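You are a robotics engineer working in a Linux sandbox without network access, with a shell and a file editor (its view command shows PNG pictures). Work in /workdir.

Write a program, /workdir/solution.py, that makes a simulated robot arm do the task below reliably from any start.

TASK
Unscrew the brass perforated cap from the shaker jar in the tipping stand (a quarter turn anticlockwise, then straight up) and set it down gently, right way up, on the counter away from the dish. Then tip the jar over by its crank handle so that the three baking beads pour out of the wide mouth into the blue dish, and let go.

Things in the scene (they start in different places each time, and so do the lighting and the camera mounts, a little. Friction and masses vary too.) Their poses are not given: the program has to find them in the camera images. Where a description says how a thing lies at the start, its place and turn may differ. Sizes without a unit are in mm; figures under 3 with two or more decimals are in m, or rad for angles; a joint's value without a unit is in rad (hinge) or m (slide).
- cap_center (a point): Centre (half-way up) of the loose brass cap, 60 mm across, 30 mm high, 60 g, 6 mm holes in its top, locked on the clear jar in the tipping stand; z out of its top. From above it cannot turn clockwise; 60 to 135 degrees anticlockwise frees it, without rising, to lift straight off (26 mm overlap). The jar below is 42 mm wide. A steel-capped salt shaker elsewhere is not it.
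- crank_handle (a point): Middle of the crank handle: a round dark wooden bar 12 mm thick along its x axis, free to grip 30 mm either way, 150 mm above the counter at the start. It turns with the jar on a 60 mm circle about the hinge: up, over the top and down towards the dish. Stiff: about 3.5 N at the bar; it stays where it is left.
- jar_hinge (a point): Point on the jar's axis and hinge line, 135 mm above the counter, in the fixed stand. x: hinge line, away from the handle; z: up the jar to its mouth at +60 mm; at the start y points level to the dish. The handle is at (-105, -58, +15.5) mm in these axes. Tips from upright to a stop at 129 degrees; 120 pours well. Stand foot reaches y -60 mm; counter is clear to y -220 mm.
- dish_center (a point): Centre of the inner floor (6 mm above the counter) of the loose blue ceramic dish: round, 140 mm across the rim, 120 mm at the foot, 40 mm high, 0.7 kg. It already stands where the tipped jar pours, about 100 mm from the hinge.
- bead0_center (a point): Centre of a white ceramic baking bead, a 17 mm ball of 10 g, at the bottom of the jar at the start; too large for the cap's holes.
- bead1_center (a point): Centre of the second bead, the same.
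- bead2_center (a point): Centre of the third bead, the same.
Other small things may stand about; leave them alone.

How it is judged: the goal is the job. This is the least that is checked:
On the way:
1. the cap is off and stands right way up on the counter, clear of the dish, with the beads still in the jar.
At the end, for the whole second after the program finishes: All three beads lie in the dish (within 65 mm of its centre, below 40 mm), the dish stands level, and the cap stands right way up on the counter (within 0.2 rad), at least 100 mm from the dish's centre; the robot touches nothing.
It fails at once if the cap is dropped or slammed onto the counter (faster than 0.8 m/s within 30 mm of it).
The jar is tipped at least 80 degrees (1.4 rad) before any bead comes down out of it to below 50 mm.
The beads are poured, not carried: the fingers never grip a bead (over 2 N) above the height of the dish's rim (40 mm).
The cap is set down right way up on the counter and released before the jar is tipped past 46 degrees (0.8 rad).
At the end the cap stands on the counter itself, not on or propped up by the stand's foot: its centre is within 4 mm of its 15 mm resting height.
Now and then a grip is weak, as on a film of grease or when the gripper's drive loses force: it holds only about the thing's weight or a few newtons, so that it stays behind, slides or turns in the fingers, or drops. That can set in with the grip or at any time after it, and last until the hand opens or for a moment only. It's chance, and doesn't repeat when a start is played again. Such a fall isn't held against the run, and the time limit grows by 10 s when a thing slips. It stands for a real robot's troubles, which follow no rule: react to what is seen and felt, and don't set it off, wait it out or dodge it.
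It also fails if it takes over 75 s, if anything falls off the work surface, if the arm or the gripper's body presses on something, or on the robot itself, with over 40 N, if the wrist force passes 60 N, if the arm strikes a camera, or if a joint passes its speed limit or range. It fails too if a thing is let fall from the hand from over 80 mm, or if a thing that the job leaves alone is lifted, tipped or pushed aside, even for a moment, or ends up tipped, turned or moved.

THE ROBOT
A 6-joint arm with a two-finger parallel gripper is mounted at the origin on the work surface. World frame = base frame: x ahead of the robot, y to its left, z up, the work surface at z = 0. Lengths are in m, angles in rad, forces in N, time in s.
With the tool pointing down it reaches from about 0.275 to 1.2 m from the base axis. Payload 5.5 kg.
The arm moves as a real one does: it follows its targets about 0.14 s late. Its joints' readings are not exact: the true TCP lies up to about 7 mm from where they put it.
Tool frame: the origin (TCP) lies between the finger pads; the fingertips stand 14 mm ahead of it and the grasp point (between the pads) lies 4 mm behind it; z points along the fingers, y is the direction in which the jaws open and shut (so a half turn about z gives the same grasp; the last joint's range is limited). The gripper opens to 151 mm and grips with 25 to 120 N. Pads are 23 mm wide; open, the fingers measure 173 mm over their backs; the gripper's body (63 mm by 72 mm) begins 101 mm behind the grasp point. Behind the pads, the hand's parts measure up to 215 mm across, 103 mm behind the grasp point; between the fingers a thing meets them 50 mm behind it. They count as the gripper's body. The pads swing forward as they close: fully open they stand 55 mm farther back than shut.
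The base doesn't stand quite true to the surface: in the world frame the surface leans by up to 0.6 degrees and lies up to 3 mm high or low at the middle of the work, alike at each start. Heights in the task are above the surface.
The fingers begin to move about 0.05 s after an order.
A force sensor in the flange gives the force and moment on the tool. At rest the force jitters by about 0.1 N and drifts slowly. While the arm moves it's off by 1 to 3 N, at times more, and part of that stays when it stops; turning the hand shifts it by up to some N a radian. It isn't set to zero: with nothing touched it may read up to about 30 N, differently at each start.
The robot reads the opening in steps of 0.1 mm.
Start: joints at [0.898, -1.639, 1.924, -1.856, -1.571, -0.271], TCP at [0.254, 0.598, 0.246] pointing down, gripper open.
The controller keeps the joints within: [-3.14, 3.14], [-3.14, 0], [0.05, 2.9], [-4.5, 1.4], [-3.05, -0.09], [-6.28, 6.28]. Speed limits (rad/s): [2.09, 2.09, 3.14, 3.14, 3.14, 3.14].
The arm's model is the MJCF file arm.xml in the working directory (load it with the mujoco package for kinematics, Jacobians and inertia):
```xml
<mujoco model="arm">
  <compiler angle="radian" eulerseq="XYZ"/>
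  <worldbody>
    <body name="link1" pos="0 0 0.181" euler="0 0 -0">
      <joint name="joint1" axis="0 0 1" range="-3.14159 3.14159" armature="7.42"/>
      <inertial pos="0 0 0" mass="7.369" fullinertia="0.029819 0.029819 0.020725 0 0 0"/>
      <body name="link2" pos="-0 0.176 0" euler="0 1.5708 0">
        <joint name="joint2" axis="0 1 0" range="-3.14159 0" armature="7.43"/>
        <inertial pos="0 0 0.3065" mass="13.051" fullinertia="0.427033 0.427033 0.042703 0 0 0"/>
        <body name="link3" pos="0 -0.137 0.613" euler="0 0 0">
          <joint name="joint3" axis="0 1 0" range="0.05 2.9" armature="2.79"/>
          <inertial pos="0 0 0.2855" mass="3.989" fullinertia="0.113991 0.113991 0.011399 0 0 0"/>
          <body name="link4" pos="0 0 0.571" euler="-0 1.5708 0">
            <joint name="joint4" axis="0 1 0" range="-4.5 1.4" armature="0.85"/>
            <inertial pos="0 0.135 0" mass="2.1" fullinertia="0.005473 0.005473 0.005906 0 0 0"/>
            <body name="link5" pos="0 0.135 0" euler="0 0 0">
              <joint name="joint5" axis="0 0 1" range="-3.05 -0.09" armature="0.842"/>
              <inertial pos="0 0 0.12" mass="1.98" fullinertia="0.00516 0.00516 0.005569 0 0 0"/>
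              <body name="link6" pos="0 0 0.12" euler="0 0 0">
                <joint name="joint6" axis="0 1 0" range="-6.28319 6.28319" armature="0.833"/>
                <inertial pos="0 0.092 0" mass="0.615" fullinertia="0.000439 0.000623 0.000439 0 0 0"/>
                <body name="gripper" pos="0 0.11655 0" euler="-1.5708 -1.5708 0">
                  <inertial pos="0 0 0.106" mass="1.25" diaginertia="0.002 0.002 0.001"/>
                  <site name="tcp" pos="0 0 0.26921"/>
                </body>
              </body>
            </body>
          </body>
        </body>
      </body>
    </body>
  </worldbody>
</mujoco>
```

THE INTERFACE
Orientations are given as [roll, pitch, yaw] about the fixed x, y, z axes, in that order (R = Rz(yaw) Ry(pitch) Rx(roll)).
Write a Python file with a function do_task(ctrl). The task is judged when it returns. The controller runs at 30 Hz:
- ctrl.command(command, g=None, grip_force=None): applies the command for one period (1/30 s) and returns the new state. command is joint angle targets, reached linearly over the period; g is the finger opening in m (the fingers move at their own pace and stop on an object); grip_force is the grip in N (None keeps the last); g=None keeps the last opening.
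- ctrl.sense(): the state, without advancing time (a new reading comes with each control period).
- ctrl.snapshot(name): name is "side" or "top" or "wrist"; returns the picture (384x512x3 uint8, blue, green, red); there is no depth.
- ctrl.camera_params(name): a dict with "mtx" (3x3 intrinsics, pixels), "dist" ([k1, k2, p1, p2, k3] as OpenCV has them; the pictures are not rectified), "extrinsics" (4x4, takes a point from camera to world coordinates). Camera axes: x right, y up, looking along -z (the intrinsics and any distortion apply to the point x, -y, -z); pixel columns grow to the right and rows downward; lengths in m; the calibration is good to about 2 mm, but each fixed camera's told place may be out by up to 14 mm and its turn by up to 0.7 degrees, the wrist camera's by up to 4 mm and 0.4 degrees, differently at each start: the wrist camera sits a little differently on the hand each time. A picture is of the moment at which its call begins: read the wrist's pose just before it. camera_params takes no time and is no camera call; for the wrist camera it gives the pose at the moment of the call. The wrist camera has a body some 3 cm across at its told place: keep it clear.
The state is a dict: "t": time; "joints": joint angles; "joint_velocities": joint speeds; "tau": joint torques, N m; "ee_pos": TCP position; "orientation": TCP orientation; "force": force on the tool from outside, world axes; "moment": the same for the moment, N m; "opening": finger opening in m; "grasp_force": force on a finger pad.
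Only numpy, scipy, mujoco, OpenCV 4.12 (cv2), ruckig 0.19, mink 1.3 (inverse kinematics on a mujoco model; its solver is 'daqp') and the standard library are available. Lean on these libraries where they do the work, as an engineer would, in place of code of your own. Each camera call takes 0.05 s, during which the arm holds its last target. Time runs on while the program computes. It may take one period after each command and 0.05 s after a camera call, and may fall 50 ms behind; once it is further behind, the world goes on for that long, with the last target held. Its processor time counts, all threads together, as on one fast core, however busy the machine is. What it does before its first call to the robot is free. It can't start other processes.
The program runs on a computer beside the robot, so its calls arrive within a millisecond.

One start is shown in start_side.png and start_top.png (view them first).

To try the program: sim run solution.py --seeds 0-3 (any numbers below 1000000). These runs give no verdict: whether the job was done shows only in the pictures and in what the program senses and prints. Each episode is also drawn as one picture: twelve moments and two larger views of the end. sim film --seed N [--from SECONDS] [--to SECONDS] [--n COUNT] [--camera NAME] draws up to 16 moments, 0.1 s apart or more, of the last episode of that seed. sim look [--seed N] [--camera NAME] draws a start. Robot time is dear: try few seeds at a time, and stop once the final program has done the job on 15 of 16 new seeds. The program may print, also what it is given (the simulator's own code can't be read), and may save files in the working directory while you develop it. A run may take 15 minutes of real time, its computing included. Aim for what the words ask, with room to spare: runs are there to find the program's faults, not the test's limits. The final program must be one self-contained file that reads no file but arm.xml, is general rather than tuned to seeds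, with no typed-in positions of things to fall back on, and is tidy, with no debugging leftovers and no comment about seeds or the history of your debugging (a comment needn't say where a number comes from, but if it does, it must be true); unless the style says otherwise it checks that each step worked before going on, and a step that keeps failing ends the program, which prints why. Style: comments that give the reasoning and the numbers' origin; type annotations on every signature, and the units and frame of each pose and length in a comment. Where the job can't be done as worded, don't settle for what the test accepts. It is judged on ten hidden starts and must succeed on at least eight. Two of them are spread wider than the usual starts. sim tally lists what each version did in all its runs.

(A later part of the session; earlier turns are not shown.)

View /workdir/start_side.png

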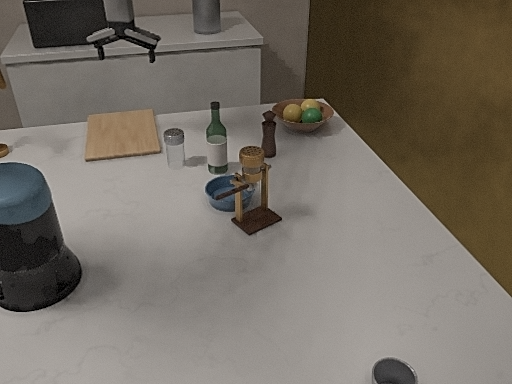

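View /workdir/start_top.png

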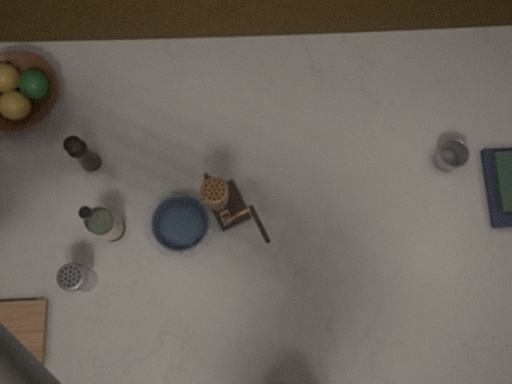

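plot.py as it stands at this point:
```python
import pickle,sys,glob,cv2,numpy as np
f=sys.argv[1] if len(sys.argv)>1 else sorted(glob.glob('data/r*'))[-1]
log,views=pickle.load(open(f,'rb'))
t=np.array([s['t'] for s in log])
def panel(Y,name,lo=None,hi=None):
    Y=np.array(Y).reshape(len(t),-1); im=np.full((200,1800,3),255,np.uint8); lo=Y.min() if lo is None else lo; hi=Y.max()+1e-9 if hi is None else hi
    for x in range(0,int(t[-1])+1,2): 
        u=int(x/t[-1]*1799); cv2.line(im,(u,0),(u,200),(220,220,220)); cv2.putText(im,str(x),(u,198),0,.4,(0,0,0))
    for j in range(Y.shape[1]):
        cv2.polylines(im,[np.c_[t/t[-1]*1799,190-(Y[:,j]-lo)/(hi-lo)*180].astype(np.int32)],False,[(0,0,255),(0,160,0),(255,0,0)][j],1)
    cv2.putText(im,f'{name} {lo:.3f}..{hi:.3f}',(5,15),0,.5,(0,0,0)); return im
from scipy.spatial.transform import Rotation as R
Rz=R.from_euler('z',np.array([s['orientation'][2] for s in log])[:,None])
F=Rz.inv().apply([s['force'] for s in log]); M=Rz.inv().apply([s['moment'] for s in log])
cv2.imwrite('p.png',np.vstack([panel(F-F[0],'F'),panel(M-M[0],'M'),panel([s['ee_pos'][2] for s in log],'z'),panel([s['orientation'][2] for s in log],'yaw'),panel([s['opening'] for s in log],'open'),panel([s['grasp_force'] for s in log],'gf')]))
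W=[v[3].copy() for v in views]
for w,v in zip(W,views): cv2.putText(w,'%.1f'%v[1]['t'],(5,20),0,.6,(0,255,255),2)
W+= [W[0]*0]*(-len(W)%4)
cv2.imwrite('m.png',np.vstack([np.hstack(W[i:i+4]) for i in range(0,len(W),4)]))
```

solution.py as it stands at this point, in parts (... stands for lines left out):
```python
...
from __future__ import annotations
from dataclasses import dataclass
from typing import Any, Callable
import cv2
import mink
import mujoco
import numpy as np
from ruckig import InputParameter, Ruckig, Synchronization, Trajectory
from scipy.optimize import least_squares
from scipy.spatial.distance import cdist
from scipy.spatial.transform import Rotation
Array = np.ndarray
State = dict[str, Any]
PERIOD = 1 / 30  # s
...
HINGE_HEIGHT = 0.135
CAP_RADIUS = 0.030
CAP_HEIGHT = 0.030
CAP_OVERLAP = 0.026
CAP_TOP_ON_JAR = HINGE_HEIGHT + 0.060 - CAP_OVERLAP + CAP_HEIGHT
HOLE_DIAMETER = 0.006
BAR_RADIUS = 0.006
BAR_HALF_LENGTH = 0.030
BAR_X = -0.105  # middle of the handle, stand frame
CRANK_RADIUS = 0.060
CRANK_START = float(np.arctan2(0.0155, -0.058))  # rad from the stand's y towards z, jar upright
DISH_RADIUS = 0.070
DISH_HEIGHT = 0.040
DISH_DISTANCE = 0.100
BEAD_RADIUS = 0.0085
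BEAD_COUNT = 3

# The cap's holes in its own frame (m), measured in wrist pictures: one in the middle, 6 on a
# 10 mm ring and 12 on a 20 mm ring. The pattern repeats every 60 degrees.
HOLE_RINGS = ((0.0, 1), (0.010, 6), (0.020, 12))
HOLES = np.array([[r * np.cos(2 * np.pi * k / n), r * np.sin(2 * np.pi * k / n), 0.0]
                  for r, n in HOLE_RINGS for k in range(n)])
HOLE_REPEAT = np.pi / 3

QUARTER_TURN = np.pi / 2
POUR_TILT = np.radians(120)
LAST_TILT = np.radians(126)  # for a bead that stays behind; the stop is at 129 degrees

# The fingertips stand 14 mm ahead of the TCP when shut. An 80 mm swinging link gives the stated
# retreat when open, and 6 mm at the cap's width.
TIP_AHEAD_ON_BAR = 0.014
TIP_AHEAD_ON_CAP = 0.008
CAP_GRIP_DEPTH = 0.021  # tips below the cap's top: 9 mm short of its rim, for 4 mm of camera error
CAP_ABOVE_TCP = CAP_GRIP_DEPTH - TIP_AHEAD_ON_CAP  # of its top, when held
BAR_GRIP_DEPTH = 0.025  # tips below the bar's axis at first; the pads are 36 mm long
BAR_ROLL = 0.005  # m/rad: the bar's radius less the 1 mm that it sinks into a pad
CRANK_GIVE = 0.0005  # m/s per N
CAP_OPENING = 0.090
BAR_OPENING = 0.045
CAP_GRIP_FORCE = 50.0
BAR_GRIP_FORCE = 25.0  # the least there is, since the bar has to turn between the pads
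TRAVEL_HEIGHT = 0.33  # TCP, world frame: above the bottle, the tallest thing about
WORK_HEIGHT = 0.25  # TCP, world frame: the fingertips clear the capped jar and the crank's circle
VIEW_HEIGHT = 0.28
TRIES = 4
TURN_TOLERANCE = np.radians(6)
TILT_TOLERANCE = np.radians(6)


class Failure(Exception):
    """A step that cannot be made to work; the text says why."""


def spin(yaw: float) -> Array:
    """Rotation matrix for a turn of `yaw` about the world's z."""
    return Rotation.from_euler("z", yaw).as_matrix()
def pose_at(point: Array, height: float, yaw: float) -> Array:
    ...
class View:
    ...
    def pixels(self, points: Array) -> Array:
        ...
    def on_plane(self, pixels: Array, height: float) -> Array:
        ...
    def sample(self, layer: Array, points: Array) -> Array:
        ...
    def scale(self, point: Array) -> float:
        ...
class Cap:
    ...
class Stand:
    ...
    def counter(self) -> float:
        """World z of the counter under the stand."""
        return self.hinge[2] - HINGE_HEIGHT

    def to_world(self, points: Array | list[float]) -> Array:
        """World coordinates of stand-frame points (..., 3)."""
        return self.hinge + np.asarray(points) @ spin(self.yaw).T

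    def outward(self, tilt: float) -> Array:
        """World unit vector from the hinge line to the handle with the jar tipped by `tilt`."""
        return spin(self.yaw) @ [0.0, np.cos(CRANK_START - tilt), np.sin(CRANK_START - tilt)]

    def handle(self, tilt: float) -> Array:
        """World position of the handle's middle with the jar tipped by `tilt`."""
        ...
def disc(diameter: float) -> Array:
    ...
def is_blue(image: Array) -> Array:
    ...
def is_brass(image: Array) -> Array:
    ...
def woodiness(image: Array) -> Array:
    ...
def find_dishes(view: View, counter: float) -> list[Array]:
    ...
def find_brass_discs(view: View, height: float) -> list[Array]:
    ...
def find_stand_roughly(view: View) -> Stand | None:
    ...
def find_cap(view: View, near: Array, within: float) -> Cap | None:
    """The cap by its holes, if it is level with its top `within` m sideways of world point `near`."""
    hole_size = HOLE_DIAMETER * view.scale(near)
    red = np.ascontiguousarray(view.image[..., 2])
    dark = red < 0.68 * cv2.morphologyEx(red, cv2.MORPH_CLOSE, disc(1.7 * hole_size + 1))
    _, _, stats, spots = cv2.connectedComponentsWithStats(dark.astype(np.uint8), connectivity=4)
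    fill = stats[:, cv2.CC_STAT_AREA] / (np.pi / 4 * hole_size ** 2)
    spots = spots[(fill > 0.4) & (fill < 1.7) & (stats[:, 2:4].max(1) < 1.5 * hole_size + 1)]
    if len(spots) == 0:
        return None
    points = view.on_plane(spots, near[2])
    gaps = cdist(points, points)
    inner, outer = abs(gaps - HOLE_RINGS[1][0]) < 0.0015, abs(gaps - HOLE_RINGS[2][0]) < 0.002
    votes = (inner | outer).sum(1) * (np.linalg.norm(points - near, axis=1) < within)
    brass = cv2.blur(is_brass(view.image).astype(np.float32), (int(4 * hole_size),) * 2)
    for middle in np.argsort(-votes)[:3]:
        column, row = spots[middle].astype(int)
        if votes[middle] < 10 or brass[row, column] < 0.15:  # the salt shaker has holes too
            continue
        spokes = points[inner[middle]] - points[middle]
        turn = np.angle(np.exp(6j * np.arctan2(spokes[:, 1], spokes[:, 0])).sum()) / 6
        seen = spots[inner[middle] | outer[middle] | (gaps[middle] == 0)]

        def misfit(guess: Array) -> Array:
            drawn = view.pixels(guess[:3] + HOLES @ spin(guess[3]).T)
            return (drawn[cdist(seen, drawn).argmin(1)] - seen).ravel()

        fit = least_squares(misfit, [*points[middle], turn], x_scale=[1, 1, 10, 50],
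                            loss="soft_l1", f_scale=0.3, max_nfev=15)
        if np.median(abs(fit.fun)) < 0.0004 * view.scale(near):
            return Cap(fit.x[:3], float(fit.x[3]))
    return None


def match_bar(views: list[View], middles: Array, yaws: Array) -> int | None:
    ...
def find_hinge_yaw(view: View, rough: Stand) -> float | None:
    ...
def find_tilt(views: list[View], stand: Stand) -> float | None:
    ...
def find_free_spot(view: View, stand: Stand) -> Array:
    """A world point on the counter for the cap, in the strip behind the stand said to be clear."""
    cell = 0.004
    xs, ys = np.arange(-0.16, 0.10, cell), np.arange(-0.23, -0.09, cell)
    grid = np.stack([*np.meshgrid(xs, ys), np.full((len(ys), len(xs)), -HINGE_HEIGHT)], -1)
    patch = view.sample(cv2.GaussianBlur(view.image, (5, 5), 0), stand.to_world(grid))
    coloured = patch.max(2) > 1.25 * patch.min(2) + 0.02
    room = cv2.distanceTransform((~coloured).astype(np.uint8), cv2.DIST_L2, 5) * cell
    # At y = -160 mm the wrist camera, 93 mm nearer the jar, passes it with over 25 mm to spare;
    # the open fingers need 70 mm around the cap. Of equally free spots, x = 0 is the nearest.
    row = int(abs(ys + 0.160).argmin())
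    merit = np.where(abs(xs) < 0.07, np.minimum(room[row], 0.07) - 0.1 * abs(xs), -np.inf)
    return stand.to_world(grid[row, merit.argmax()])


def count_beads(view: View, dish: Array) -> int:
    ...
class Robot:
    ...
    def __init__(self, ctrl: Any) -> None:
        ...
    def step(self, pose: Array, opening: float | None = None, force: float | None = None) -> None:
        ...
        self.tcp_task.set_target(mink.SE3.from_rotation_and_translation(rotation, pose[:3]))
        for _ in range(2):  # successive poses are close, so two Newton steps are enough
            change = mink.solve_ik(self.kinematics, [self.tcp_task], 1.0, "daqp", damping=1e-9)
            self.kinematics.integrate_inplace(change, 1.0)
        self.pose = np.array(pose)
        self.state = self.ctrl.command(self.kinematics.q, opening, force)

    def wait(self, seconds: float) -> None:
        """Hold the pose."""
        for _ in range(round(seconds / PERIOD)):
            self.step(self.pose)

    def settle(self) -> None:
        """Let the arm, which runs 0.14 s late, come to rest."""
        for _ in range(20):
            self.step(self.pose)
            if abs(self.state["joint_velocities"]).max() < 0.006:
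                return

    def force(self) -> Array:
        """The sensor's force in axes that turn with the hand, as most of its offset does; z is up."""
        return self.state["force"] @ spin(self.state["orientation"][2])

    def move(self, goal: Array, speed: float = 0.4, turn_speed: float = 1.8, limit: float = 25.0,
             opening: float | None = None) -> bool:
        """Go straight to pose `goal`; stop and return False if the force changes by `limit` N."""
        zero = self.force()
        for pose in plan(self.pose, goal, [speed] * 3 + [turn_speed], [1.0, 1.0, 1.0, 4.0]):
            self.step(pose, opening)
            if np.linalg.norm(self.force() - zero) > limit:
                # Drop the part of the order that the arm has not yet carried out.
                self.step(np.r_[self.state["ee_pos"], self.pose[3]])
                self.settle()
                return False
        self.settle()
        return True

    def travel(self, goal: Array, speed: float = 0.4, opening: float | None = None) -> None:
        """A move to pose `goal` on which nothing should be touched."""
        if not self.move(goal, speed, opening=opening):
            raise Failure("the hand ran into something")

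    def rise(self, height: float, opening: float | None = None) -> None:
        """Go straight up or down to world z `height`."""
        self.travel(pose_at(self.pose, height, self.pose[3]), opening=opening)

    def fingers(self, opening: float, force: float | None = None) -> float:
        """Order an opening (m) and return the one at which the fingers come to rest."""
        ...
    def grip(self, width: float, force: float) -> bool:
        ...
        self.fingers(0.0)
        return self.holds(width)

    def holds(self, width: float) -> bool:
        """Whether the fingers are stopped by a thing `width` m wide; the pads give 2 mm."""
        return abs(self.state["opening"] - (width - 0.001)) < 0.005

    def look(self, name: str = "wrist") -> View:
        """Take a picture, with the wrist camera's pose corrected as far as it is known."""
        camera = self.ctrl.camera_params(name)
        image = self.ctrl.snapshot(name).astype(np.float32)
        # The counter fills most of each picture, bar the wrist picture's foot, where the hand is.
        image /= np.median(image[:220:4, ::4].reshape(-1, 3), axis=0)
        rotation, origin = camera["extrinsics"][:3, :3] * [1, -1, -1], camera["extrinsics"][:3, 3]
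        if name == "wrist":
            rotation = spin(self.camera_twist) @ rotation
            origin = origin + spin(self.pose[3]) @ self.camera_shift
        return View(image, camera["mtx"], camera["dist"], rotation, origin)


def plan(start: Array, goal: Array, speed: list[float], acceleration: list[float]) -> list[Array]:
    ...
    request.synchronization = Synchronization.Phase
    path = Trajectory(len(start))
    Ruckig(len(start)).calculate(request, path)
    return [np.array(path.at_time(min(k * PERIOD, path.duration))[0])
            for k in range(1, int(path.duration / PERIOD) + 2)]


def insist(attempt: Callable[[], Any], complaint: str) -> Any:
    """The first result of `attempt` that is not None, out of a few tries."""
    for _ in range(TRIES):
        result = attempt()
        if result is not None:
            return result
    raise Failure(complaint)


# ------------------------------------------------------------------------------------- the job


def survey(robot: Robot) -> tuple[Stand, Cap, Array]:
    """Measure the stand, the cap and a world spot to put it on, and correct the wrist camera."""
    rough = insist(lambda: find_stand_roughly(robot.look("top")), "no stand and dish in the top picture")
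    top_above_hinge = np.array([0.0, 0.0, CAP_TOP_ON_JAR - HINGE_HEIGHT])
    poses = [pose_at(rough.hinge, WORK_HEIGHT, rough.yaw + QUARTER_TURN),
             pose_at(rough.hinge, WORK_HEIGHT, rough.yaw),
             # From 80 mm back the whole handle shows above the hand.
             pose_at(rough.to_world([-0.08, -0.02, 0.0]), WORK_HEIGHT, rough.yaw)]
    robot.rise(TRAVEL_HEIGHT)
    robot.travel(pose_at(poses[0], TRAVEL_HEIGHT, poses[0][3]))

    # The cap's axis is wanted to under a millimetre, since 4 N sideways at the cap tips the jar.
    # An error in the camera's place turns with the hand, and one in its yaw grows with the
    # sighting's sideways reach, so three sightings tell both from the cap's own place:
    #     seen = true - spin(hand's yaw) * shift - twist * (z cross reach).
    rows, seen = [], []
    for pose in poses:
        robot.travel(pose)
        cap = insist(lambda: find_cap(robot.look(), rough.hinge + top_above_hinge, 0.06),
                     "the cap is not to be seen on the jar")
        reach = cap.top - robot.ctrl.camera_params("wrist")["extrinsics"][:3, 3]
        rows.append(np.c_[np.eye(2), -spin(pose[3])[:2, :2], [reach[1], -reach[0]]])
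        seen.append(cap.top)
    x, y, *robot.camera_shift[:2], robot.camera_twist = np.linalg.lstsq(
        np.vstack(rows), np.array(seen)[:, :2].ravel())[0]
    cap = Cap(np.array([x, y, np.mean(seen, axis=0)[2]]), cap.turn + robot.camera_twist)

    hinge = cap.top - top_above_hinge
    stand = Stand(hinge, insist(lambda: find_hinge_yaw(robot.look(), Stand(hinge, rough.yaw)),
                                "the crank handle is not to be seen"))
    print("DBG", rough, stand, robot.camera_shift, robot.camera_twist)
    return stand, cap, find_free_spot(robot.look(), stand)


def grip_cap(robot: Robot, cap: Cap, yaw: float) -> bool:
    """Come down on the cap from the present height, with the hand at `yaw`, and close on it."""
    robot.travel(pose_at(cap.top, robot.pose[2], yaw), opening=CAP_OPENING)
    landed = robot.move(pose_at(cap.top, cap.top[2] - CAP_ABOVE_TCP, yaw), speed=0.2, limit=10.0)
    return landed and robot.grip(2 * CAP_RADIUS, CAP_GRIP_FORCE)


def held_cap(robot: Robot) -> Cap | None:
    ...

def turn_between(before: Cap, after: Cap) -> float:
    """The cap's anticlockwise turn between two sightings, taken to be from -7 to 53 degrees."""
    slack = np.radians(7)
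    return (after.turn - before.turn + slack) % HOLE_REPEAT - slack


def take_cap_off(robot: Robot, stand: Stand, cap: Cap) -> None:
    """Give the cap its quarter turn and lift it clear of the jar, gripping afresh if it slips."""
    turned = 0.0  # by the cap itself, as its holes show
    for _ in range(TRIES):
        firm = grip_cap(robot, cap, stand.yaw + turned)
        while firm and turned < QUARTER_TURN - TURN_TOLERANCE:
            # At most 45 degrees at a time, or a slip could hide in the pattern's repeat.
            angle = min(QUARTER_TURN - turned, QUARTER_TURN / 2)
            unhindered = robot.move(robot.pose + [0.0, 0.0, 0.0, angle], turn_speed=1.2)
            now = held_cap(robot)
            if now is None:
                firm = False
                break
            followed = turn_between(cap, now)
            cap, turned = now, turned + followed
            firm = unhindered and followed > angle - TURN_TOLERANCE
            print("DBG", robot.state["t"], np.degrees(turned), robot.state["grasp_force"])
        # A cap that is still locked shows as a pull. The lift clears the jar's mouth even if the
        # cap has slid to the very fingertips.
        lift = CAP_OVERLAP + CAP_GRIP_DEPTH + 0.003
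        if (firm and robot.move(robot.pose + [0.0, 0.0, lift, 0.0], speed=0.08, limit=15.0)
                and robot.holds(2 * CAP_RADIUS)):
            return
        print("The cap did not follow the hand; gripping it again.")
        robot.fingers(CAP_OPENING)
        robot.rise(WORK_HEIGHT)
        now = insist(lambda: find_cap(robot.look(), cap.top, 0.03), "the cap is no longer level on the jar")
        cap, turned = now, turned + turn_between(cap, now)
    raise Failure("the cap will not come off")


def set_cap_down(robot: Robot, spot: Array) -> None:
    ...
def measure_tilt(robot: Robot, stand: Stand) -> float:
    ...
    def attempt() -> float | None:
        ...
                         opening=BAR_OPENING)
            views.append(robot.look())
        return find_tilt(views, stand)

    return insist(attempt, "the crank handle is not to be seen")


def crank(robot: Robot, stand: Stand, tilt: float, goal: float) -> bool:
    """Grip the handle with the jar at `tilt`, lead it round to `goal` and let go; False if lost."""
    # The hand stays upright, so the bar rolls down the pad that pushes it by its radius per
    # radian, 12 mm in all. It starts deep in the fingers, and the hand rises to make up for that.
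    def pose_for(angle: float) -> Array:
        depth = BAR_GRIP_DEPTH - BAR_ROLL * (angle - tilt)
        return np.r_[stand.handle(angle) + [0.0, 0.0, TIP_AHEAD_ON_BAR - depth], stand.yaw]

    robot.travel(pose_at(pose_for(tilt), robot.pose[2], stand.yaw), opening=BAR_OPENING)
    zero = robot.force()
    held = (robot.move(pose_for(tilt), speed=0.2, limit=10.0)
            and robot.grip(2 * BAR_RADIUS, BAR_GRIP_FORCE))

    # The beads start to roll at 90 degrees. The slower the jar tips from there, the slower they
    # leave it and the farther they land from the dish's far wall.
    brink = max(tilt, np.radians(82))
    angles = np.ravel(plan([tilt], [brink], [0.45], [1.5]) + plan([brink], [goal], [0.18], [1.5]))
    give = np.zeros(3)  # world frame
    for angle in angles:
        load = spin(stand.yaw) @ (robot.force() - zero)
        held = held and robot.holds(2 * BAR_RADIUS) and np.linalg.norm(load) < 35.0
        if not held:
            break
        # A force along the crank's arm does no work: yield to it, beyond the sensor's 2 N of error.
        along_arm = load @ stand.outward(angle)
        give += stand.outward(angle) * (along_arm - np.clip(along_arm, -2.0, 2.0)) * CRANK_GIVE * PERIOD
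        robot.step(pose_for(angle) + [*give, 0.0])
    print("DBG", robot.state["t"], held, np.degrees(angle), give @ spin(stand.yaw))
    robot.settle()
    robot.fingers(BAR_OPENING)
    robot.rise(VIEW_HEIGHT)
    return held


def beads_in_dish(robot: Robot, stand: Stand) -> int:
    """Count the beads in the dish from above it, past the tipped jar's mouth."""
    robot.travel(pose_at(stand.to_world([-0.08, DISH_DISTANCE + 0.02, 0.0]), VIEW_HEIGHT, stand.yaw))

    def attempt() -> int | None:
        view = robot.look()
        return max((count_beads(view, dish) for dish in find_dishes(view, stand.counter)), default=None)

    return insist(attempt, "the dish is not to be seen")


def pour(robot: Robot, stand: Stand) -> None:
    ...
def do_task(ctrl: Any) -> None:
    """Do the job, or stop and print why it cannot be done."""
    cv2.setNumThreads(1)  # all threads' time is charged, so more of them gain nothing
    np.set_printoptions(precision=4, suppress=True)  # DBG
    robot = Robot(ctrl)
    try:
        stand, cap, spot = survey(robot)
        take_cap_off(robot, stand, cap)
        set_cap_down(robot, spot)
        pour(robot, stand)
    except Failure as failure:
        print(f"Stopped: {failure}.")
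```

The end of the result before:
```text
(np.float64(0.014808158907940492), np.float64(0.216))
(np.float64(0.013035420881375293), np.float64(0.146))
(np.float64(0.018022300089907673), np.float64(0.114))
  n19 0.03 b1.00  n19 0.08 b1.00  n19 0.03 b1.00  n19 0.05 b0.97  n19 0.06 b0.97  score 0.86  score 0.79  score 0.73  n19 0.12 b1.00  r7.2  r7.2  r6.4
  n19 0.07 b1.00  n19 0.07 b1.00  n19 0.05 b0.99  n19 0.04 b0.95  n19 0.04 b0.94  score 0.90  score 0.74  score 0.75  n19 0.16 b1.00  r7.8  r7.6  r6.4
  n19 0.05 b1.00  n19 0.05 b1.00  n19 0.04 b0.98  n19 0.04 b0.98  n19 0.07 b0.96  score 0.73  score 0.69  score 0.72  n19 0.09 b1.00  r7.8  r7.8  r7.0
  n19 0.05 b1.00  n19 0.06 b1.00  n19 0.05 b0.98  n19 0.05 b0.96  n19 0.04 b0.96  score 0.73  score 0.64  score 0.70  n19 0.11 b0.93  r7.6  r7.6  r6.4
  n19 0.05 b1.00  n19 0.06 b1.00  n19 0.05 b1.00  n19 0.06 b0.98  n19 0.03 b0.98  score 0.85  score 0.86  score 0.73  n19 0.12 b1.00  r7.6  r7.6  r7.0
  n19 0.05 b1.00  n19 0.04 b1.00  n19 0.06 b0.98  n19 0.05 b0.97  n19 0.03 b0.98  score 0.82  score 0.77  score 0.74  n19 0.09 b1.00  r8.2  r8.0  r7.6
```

```bash
cd /workdir; python - <<'E'
s=open('solution.py').read()
def rep(a,b):
    global s
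    assert s.count(a)==1,(s.count(a),a); s=s.replace(a,b)
def between(a,b,new):
    global s
    i,j=s.index(a),s.index(b); s=s[:i]+new+s[j:]

between("QUARTER_TURN = np.pi / 2","class Failure",'''QUARTER_TURN = np.pi / 2  # well inside the 60 to 135 degrees that free the cap
POUR_TILT = np.radians(120)
LAST_TILT = np.radians(126)  # for a bead that stays behind; the stop is at 129 degrees
TURN_TOLERANCE = np.radians(6)  # the pictures give the cap's turn to under a degree...
TILT_TOLERANCE = np.radians(6)  # ...and the jar's tilt to about two

# Fingertips ahead of the TCP (m): 14 mm when shut, as stated. They swing back as on an 80 mm link,
# which fits the stated 55 mm when open and gives 6 mm at the cap's width.
TIP_AHEAD_ON_BAR = 0.014
TIP_AHEAD_ON_CAP = 0.008
CAP_GRIP_DEPTH = 0.021  # m, tips below the cap's top: 9 mm short of its rim, for 4 mm of camera error
CAP_ABOVE_TCP = CAP_GRIP_DEPTH - TIP_AHEAD_ON_CAP  # m, of the held cap's top
BAR_GRIP_DEPTH = 0.025  # m, tips below the bar's axis at first; the pads reach 36 mm back
BAR_ROLL = BAR_RADIUS - 0.001  # m per rad: a pad was seen to give 1 mm
CAP_OPENING = 0.090  # m, 15 mm clear on either side
BAR_OPENING = 0.045  # m, likewise
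CAP_GRIP_FORCE = 50.0  # N, ample for 60 g and its light lock
BAR_GRIP_FORCE = 25.0  # N, the least there is, since the bar has to turn between the pads
CRANK_GIVE = 0.0005  # m/s per N: slow enough not to ring against a stiff crank with a 0.14 s lag

# World z of the TCP (m). The tallest thing seen about is a bottle of 0.22 m.
TRAVEL_HEIGHT = 0.33  # across the counter
VIEW_HEIGHT = 0.28  # for pictures taken beside the stand
WORK_HEIGHT = 0.25  # over the stand: the fingertips clear the capped jar and the crank's circle

TRIES = 4


''')
between("    def force(self)","    def travel(",'''    def move(self, goal: Array, speed: float = 0.4, turn_speed: float = 1.8, limit: float = 25.0,
             opening: float | None = None) -> bool:
        """Go straight to pose `goal`; stop and return False if the force changes by `limit` N."""
        start, zero = self.pose, self.state["force"]
        # 1 m/s^2 adds only a tenth to the load on a held thing.
        for pose in plan(start, goal, [speed] * 3 + [turn_speed], [1.0, 1.0, 1.0, 4.0]):
            self.step(pose, opening)
            # Part of the sensor's offset turns with the hand; allow for 20 N of it doing so.
            if np.linalg.norm(self.state["force"] - zero) > limit + 20.0 * abs(pose[3] - start[3]):
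                # Drop the part of the order that the arm has not yet carried out.
                self.step(np.r_[self.state["ee_pos"], self.pose[3]])
                self.settle()
                return False
        self.settle()
        return True

''')
rep('''    def travel(self, goal: Array, speed: float = 0.4, opening: float | None = None) -> None:''','''    def travel(self, goal: Array, opening: float | None = None) -> None:''')
rep("self.move(goal, speed, opening=opening)","self.move(goal, opening=opening)")
between("    def wait(self","    def settle(","")
rep('''    def rise(self, height: float, opening: float | None = None) -> None:''','''    def to_height(self, height: float) -> None:''')
rep("self.pose[3]), opening=opening)","self.pose[3]))")
s=s.replace("robot.rise(","robot.to_height(")
between("def insist(","# ------------------------------------------------------------------------------------- the job",'''def insist(attempt: Callable[[Array], Any], complaint: str) -> Any:
    """The first result of `attempt` that is not None, out of a few tries.

    Each try is given a different world offset for the hand, so that glare does not spoil them all.
    """
    for offset in ([0.0, 0.0, 0.0], [0.02, 0.0, 0.01], [-0.01, 0.02, 0.01], [-0.01, -0.02, 0.02]):
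        result = attempt(np.array(offset))
        if result is not None:
            return result
    raise Failure(complaint)


''')
rep('''    def look(self, name''','''    def look_from(self, pose: Array, offset: Array) -> View:
        """The wrist picture from `pose` shifted by a world `offset`."""
        self.travel(pose + [*offset, 0.0])
        return self.look()

    def look(self, name''')
rep('''    rough = insist(lambda: find_stand_roughly(robot.look("top")), "no stand and dish in the top picture")
''','''    rough = insist(lambda _: find_stand_roughly(robot.look("top")),
                   "the stand and the dish are not to be seen in the top picture")
''')
rep('''        robot.travel(pose)
        cap = insist(lambda: find_cap(robot.look(), rough.hinge + top_above_hinge, 0.06),
''','''        cap = insist(lambda offset: find_cap(robot.look_from(pose, offset),
                                             rough.hinge + top_above_hinge, 0.06),
''')
between("    stand = Stand(hinge, insist(","def grip_cap",'''    yaw = insist(lambda offset: find_hinge_yaw(robot.look_from(poses[-1], offset), Stand(hinge, rough.yaw)),
                 "the crank handle is not to be seen")
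    stand = Stand(hinge, yaw)
    return stand, cap, find_free_spot(robot.look(), stand)


''')
between("def take_cap_off","def crank(",'''def unscrew(robot: Robot, cap: Cap, turned: float) -> tuple[Cap, float, bool]:
    """Turn the gripped cap, `turned` so far, to a quarter turn.

    Returns its last sighting, its whole turn as the holes show it, and whether it kept up.
    """
    while turned < QUARTER_TURN - TURN_TOLERANCE:
        # At most 45 degrees at a time, or a slip could hide in the pattern's repeat.
        angle = min(QUARTER_TURN - turned, QUARTER_TURN / 2)
        unhindered = robot.move(robot.pose + [0.0, 0.0, 0.0, angle], turn_speed=1.2, limit=20.0)
        now = held_cap(robot)
        if now is None:
            return cap, turned, False
        followed = turn_between(cap, now)
        cap, turned = now, turned + followed
        if not unhindered or followed < angle - TURN_TOLERANCE:
            return cap, turned, False
    return cap, turned, True


def lift_cap(robot: Robot, stand: Stand) -> bool:
    """Lift the gripped cap straight up, higher than the jar's mouth; True if it came along."""
    if robot.state["grasp_force"] < CAP_GRIP_FORCE / 2:
        return False
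    # A cap that is caught shows as a pull; only a slow start leaves time to stop.
    if not robot.move(robot.pose + [0.0, 0.0, 0.003, 0.0], speed=0.01, limit=20.0):
        return False
    # High enough even for a cap that has slid to the very fingertips.
    clear = stand.counter + CAP_TOP_ON_JAR - CAP_ABOVE_TCP + CAP_OVERLAP + CAP_GRIP_DEPTH + 0.003
    return robot.move(pose_at(robot.pose, clear, robot.pose[3]), speed=0.1) and robot.holds(2 * CAP_RADIUS)


def lower_cap(robot: Robot, spot: Array) -> bool:
    """Carry the held cap to world point `spot` on the counter; True if it is felt to touch down."""
    yaw = robot.pose[3]
    resting = spot[2] + CAP_HEIGHT - CAP_ABOVE_TCP  # world z of the TCP, if the cap has not slid
    robot.travel(pose_at(spot, robot.pose[2], yaw))
    if not robot.holds(2 * CAP_RADIUS):
        return False
    # From 35 mm up, even empty, shut fingers stay above a cap that has fallen beneath them.
    if not (robot.move(pose_at(spot, resting + 0.035, yaw)) and robot.holds(2 * CAP_RADIUS)):
        return False
    cap = held_cap(robot)
    if cap is not None:  # the counter's lean and the arm's errors may bring it 3 mm nearer
        gap = cap.top[2] - CAP_HEIGHT - spot[2]
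        robot.move(robot.pose - [0.0, 0.0, gap - 0.005, 0.0], speed=0.1)
    # At 5 mm/s the arm's lag presses the cap less than a millimetre too far.
    return (robot.holds(2 * CAP_RADIUS)
            and not robot.move(pose_at(spot, resting - 0.007, yaw), speed=0.005, limit=3.0))


def look_for_cap(robot: Robot, stand: Stand) -> Cap:
    """Find the released cap, on the jar or low down: from here first, then from around the stand."""
    on_jar = stand.to_world([0.0, 0.0, CAP_TOP_ON_JAR - HINGE_HEIGHT])
    low = stand.to_world([0.0, 0.0, CAP_HEIGHT + 0.004 - HINGE_HEIGHT])  # counter, foot or dish
    around = [pose_at(stand.to_world([x, y, 0.0]), VIEW_HEIGHT, stand.yaw)
              for x, y in ((-0.09, -0.10), (0.05, -0.15), (-0.22, -0.15), (-0.07, 0.08))]
    for pose in [robot.pose, *around]:
        robot.travel(pose)
        view = robot.look()
        cap = find_cap(view, on_jar, 0.02) or find_cap(view, low, 0.5)
        if cap is not None:
            return cap
    raise Failure("the cap is not to be seen right way up, on the jar or near it")


def put_cap_aside(robot: Robot, stand: Stand, cap: Cap, spot: Array) -> None:
    """Get the cap off the jar and on to world point `spot`, going by where it is seen after each try."""
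    turned = 0.0
    on_jar = True
    for _ in range(TRIES):
        if on_jar:
            firm = grip_cap(robot, cap, stand.yaw + turned)
            if firm:
                cap, turned, firm = unscrew(robot, cap, turned)
        else:  # fallen by the stand: keep the jaws along the hinge and the camera away from the jar
            firm = grip_cap(robot, cap, stand.yaw + np.copysign(QUARTER_TURN, stand.to_local(cap.top)[1]))
        if not (firm and lift_cap(robot, stand) and lower_cap(robot, spot)):
            print("The cap did not follow the hand; looking for it.")
        robot.fingers(CAP_OPENING)
        robot.to_height(VIEW_HEIGHT)

        before, cap = cap, look_for_cap(robot, stand)
        x, y, z = stand.to_local(cap.top)
        on_jar = z > 0.0
        if on_jar:
            turned += turn_between(before, cap)
        elif stands_clear(x, y):
            return
    raise Failure("the cap keeps slipping from the fingers")


def stands_clear(x: float, y: float) -> bool:
    """Whether a cap at stand-frame (x, y) is off the stand's foot and well away from the dish."""
    off_foot = y < -FOOT_REACH - CAP_RADIUS - 0.005 or abs(x) > FOOT_REACH + CAP_RADIUS + 0.005
    return off_foot and np.hypot(x, y - DISH_DISTANCE) > 0.13  # 100 mm are asked for


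def measure_tilt(robot: Robot, stand: Stand) -> float:
    """The jar's tilt, from two pictures of the handle taken 120 mm apart to give its height too."""
    poses = [pose_at(stand.to_world([-0.13, y, 0.0]), VIEW_HEIGHT, stand.yaw) for y in (0.06, -0.06)]
    poses.sort(key=lambda pose: np.linalg.norm(pose[:2] - robot.pose[:2]))
    return insist(lambda offset: find_tilt([robot.look_from(pose, offset) for pose in poses], stand),
                  "the crank handle is not to be seen")


''')
rep("DISH_RADIUS = 0.070","FOOT_REACH = 0.060  # behind the hinge; the pictures show a little less along it, either way\nDISH_RADIUS = 0.070")
rep('''    def outward(self''','''    def to_local(self, point: Array) -> Array:
        """Stand-frame coordinates of a world point."""
        return (point - self.hinge) @ spin(self.yaw)

    def outward(self''')
rep("    zero = robot.force()\n    held",'    zero = robot.state["force"]\n    held')
rep("load = spin(stand.yaw) @ (robot.force() - zero)",'load = robot.state["force"] - zero')
rep("        held = held and robot.holds","        # The crank takes some 10 N with the pads' friction; 35 N means that it is caught.\n        held = held and robot.holds")
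rep("radian, 12 mm in all.","radian, some 10 mm in all.")
between("    robot.travel(pose_at(stand.to_world([-0.08, DISH","def pour(",'''    pose = pose_at(stand.to_world([-0.08, DISH_DISTANCE + 0.02, 0.0]), VIEW_HEIGHT, stand.yaw)

    def attempt(offset: Array) -> int | None:
        view = robot.look_from(pose, offset)
        return max((count_beads(view, dish) for dish in find_dishes(view, stand.counter)), default=None)

    return insist(attempt, "the dish is not to be seen")


''')
rep('''        take_cap_off(robot, stand, cap)
        set_cap_down(robot, spot)
''','''        put_cap_aside(robot, stand, cap, spot)
''')
rep("if np.median(abs(fit.fun)) < 0.0004 * view.scale(near):","# A level cap fits to about 0.1 mm; the rest admits one that leans on the stand's foot.\n        if np.median(abs(fit.fun)) < 0.0007 * view.scale(near):")
rep("if it is level with its top","if it is about level, with its top")
rep('''in the strip behind the stand said to be clear."""''','''behind the stand and away from coloured things."""''')
s=''.join(l for l in s.splitlines(True) if 'DBG' not in l)
open('solution.py','w').write(s)
E
cat > inject.txt <<'E'

_inner = do_task
def do_task(ctrl):
    # fault injection for testing the recovery paths: holds the fingers just short of a grip
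    import pickle, time
    log=[]; views=[]; S=dict(on=False,done=False,t0=None,p0=None)
    class C:
        def sense(s): return ctrl.sense()
        def camera_params(s,n): return ctrl.camera_params(n)
        def command(s,q,g=None,f=None):
            st=ctrl.sense()
            if g is not None: S['g']=g
            cap=st['grasp_force']>20 and st['opening']>.05; bar=st['grasp_force']>15 and st['opening']<.02
            if cap and S['p0'] is None: S['p0']=st['ee_pos']; S['y0']=st['orientation'][2]
            for k,(name,w) in enumerate(FAULTS):
                if S['on'] or k in S.setdefault('used',set()): continue
                p=st['ee_pos']; d=p-S['p0'] if S['p0'] is not None else p*0; h=np.hypot(*d[:2])
                hit={'turn':cap and st['orientation'][2]-S.get('y0',9)>.4,'lift':cap and d[2]>.012,'carry':cap and h>.07,'edge':cap and h>.02,'low':cap and d[2]<-.08,'bar':bar and p[2]>.16,'bar2':bar and p[2]>.188}[name]
                if hit: S['on']=w; S['used'].add(k); S['t']=st['t']; print('FAULT',name,st['t'])
            if S['on']:
                if S['g']>.03 and S['g']>S['on']+.01: S['on']=False
                elif st['t']-S['t']<.6 or S['on']>.05 and st['orientation'][2]-S['y0']<1.5: g=S['on']
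                else: g=S['g']
            st=ctrl.command(q,g,f); log.append(st); return st
        def snapshot(s,n):
            st=ctrl.sense(); c=ctrl.camera_params(n); im=ctrl.snapshot(n); views.append((n,st,c,im)); return im
    try: _inner(C())
    finally:
        name='data/r%d_%d.pkl'%(time.time(),abs(log[0]['force'][0])*1000 if log else 0)
        pickle.dump((log,views),open(name,'wb')); print(name)
E
(cat solution.py inject.txt; echo "FAULTS=[('turn',.063),('lift',.063),('bar',.016)]") > inj1.py
(cat solution.py inject.txt; echo "FAULTS=[('carry',.063)]") > inj2.py
sim run inj1.py --seeds 7; python plot.py;  sim run inj2.py --seeds 8
```

View /workdir/p.png

```text
seed 7: ran (60.1 s)
  peaks (forces smoothed over 0.04 s; joint_speed as a share of its limit): {'wrist_N': 15.44, 'joint_speed': 0.66}
  printed:
    FAULT turn 10.7
    The cap did not follow the hand; looking for it.
    FAULT lift 19.3667
    The cap did not follow the hand; looking for it.
    The cap did not follow the hand; looking for it.
    FAULT bar 47.8167
    The jar is tipped to 119 degrees and the beads are in the dish.
    data/r1799222038_1846.pkl
seed 7 drawn, picture: /workdir/pics/film_12_7.png
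1 run
seed 8: ran (26.98 s)
  peaks (forces smoothed over 0.04 s; joint_speed as a share of its limit): {'wrist_N': 7.81, 'joint_speed': 0.58}
  printed:
    FAULT carry 15.5
    The cap did not follow the hand; looking for it.
    Stopped: the cap is not to be seen right way up, on the jar or near it.
    data/r1799222060_230.pkl
seed 8 drawn, picture: /workdir/pics/film_13_8.png
1 run
```

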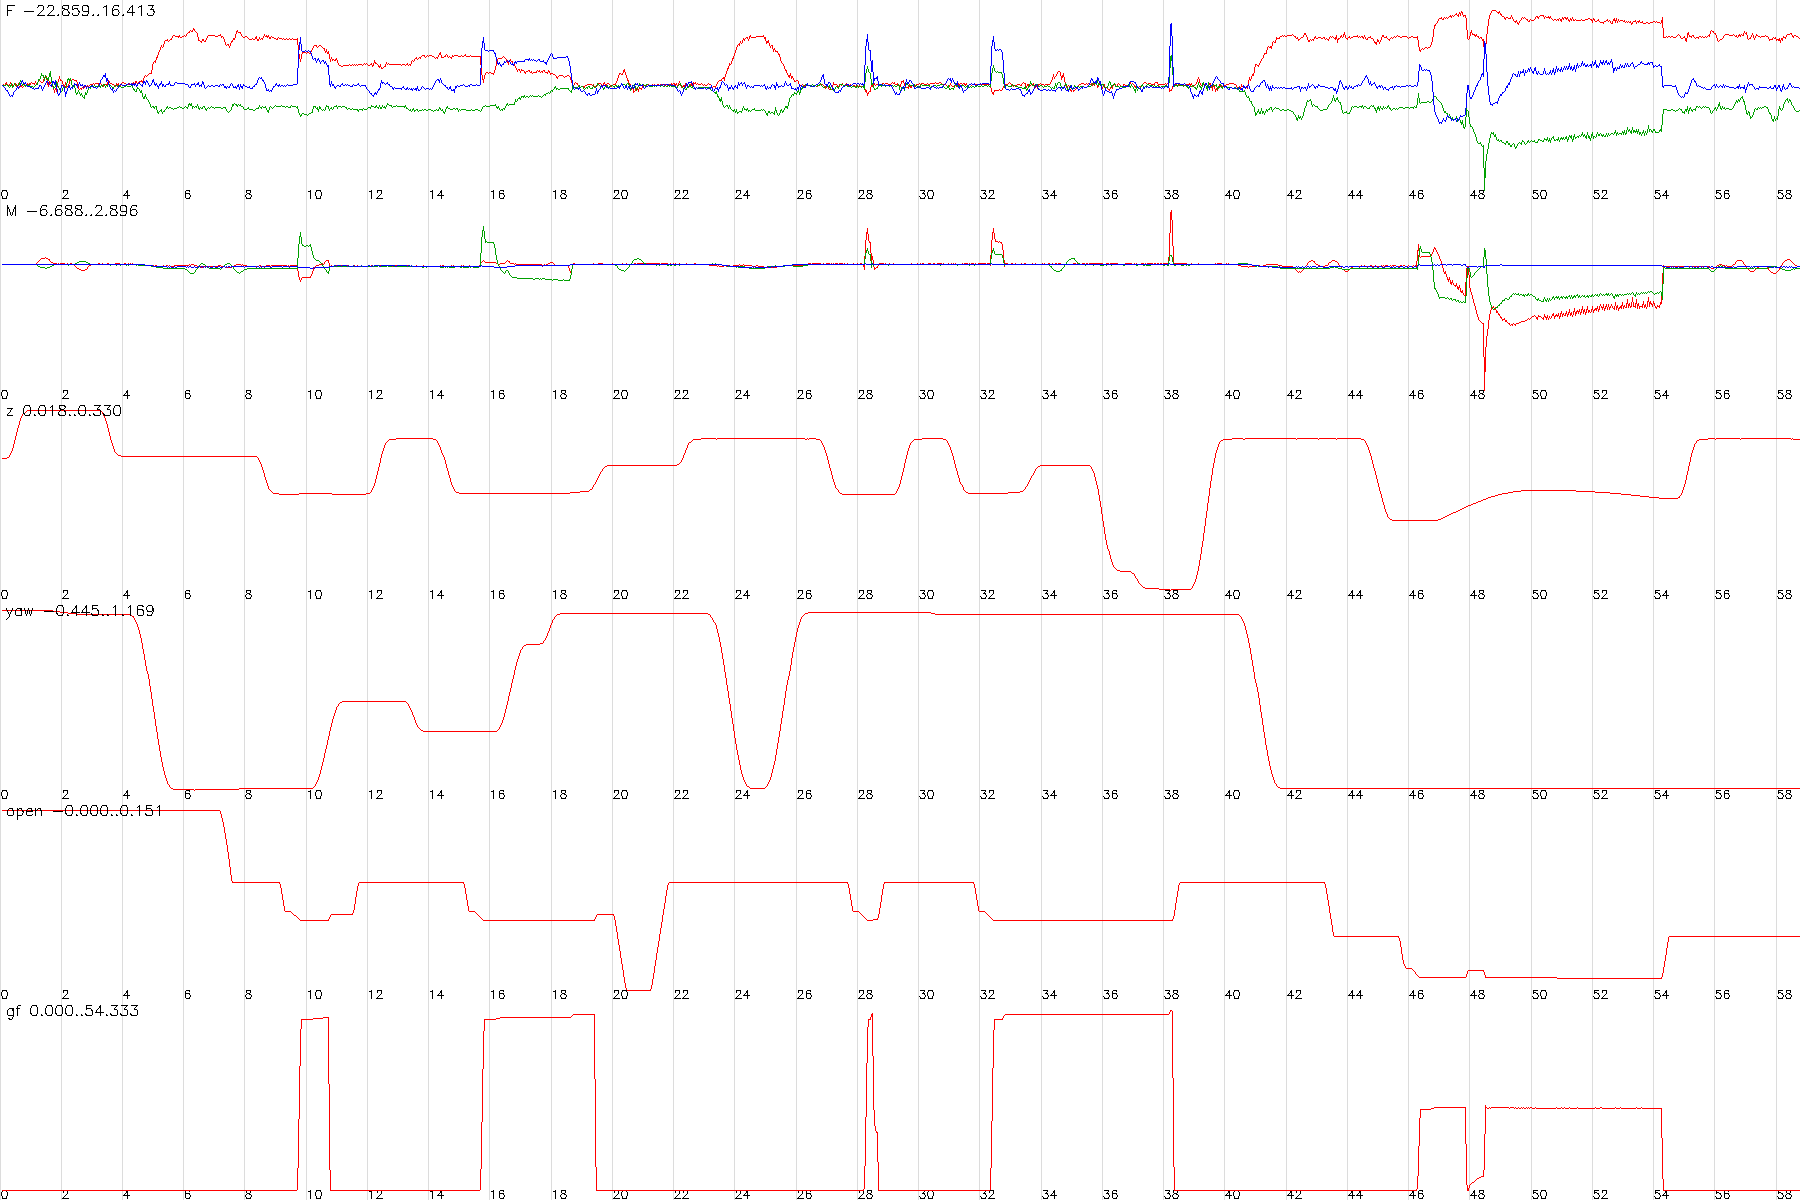

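```bash
cd /workdir; sim film --seed 8 --from 15.4 --to 17.0 --n 16 --camera side; python plot.py; python - <<'E'
import pickle,glob
log,v=pickle.load(open('/workdir/data/r1799222038_1846.pkl','rb'))
for s in log:
    if 28.1<s['t']<28.7: print(round(s['t'],2),s['opening'],s['grasp_force'])
E
```

View /workdir/m.png

```text
picture: /workdir/pics/part_0_8.png
28.13 0.063344 0.0
28.17 0.062307999999999995 0.0
28.2 0.061419999999999995 0.0
28.23 0.060384 0.3618161651399987
28.27 0.059643999999999996 13.912641888018698
28.3 0.059052 30.146526657772483
28.33 0.05846 46.62149479955453
28.37 0.058311999999999996 51.37483142747836
28.4 0.058311999999999996 51.37788304670437
28.43 0.058311999999999996 51.38200080974457
28.47 0.058164 52.8842748014722
28.5 0.058164 53.16397654591128
28.53 0.059052 27.844159154919907
28.57 0.059348 20.591707298881374
28.6 0.059348 18.164468863396905
28.63 0.059348 17.494622707308736
28.67 0.059348 17.35152070352342
```

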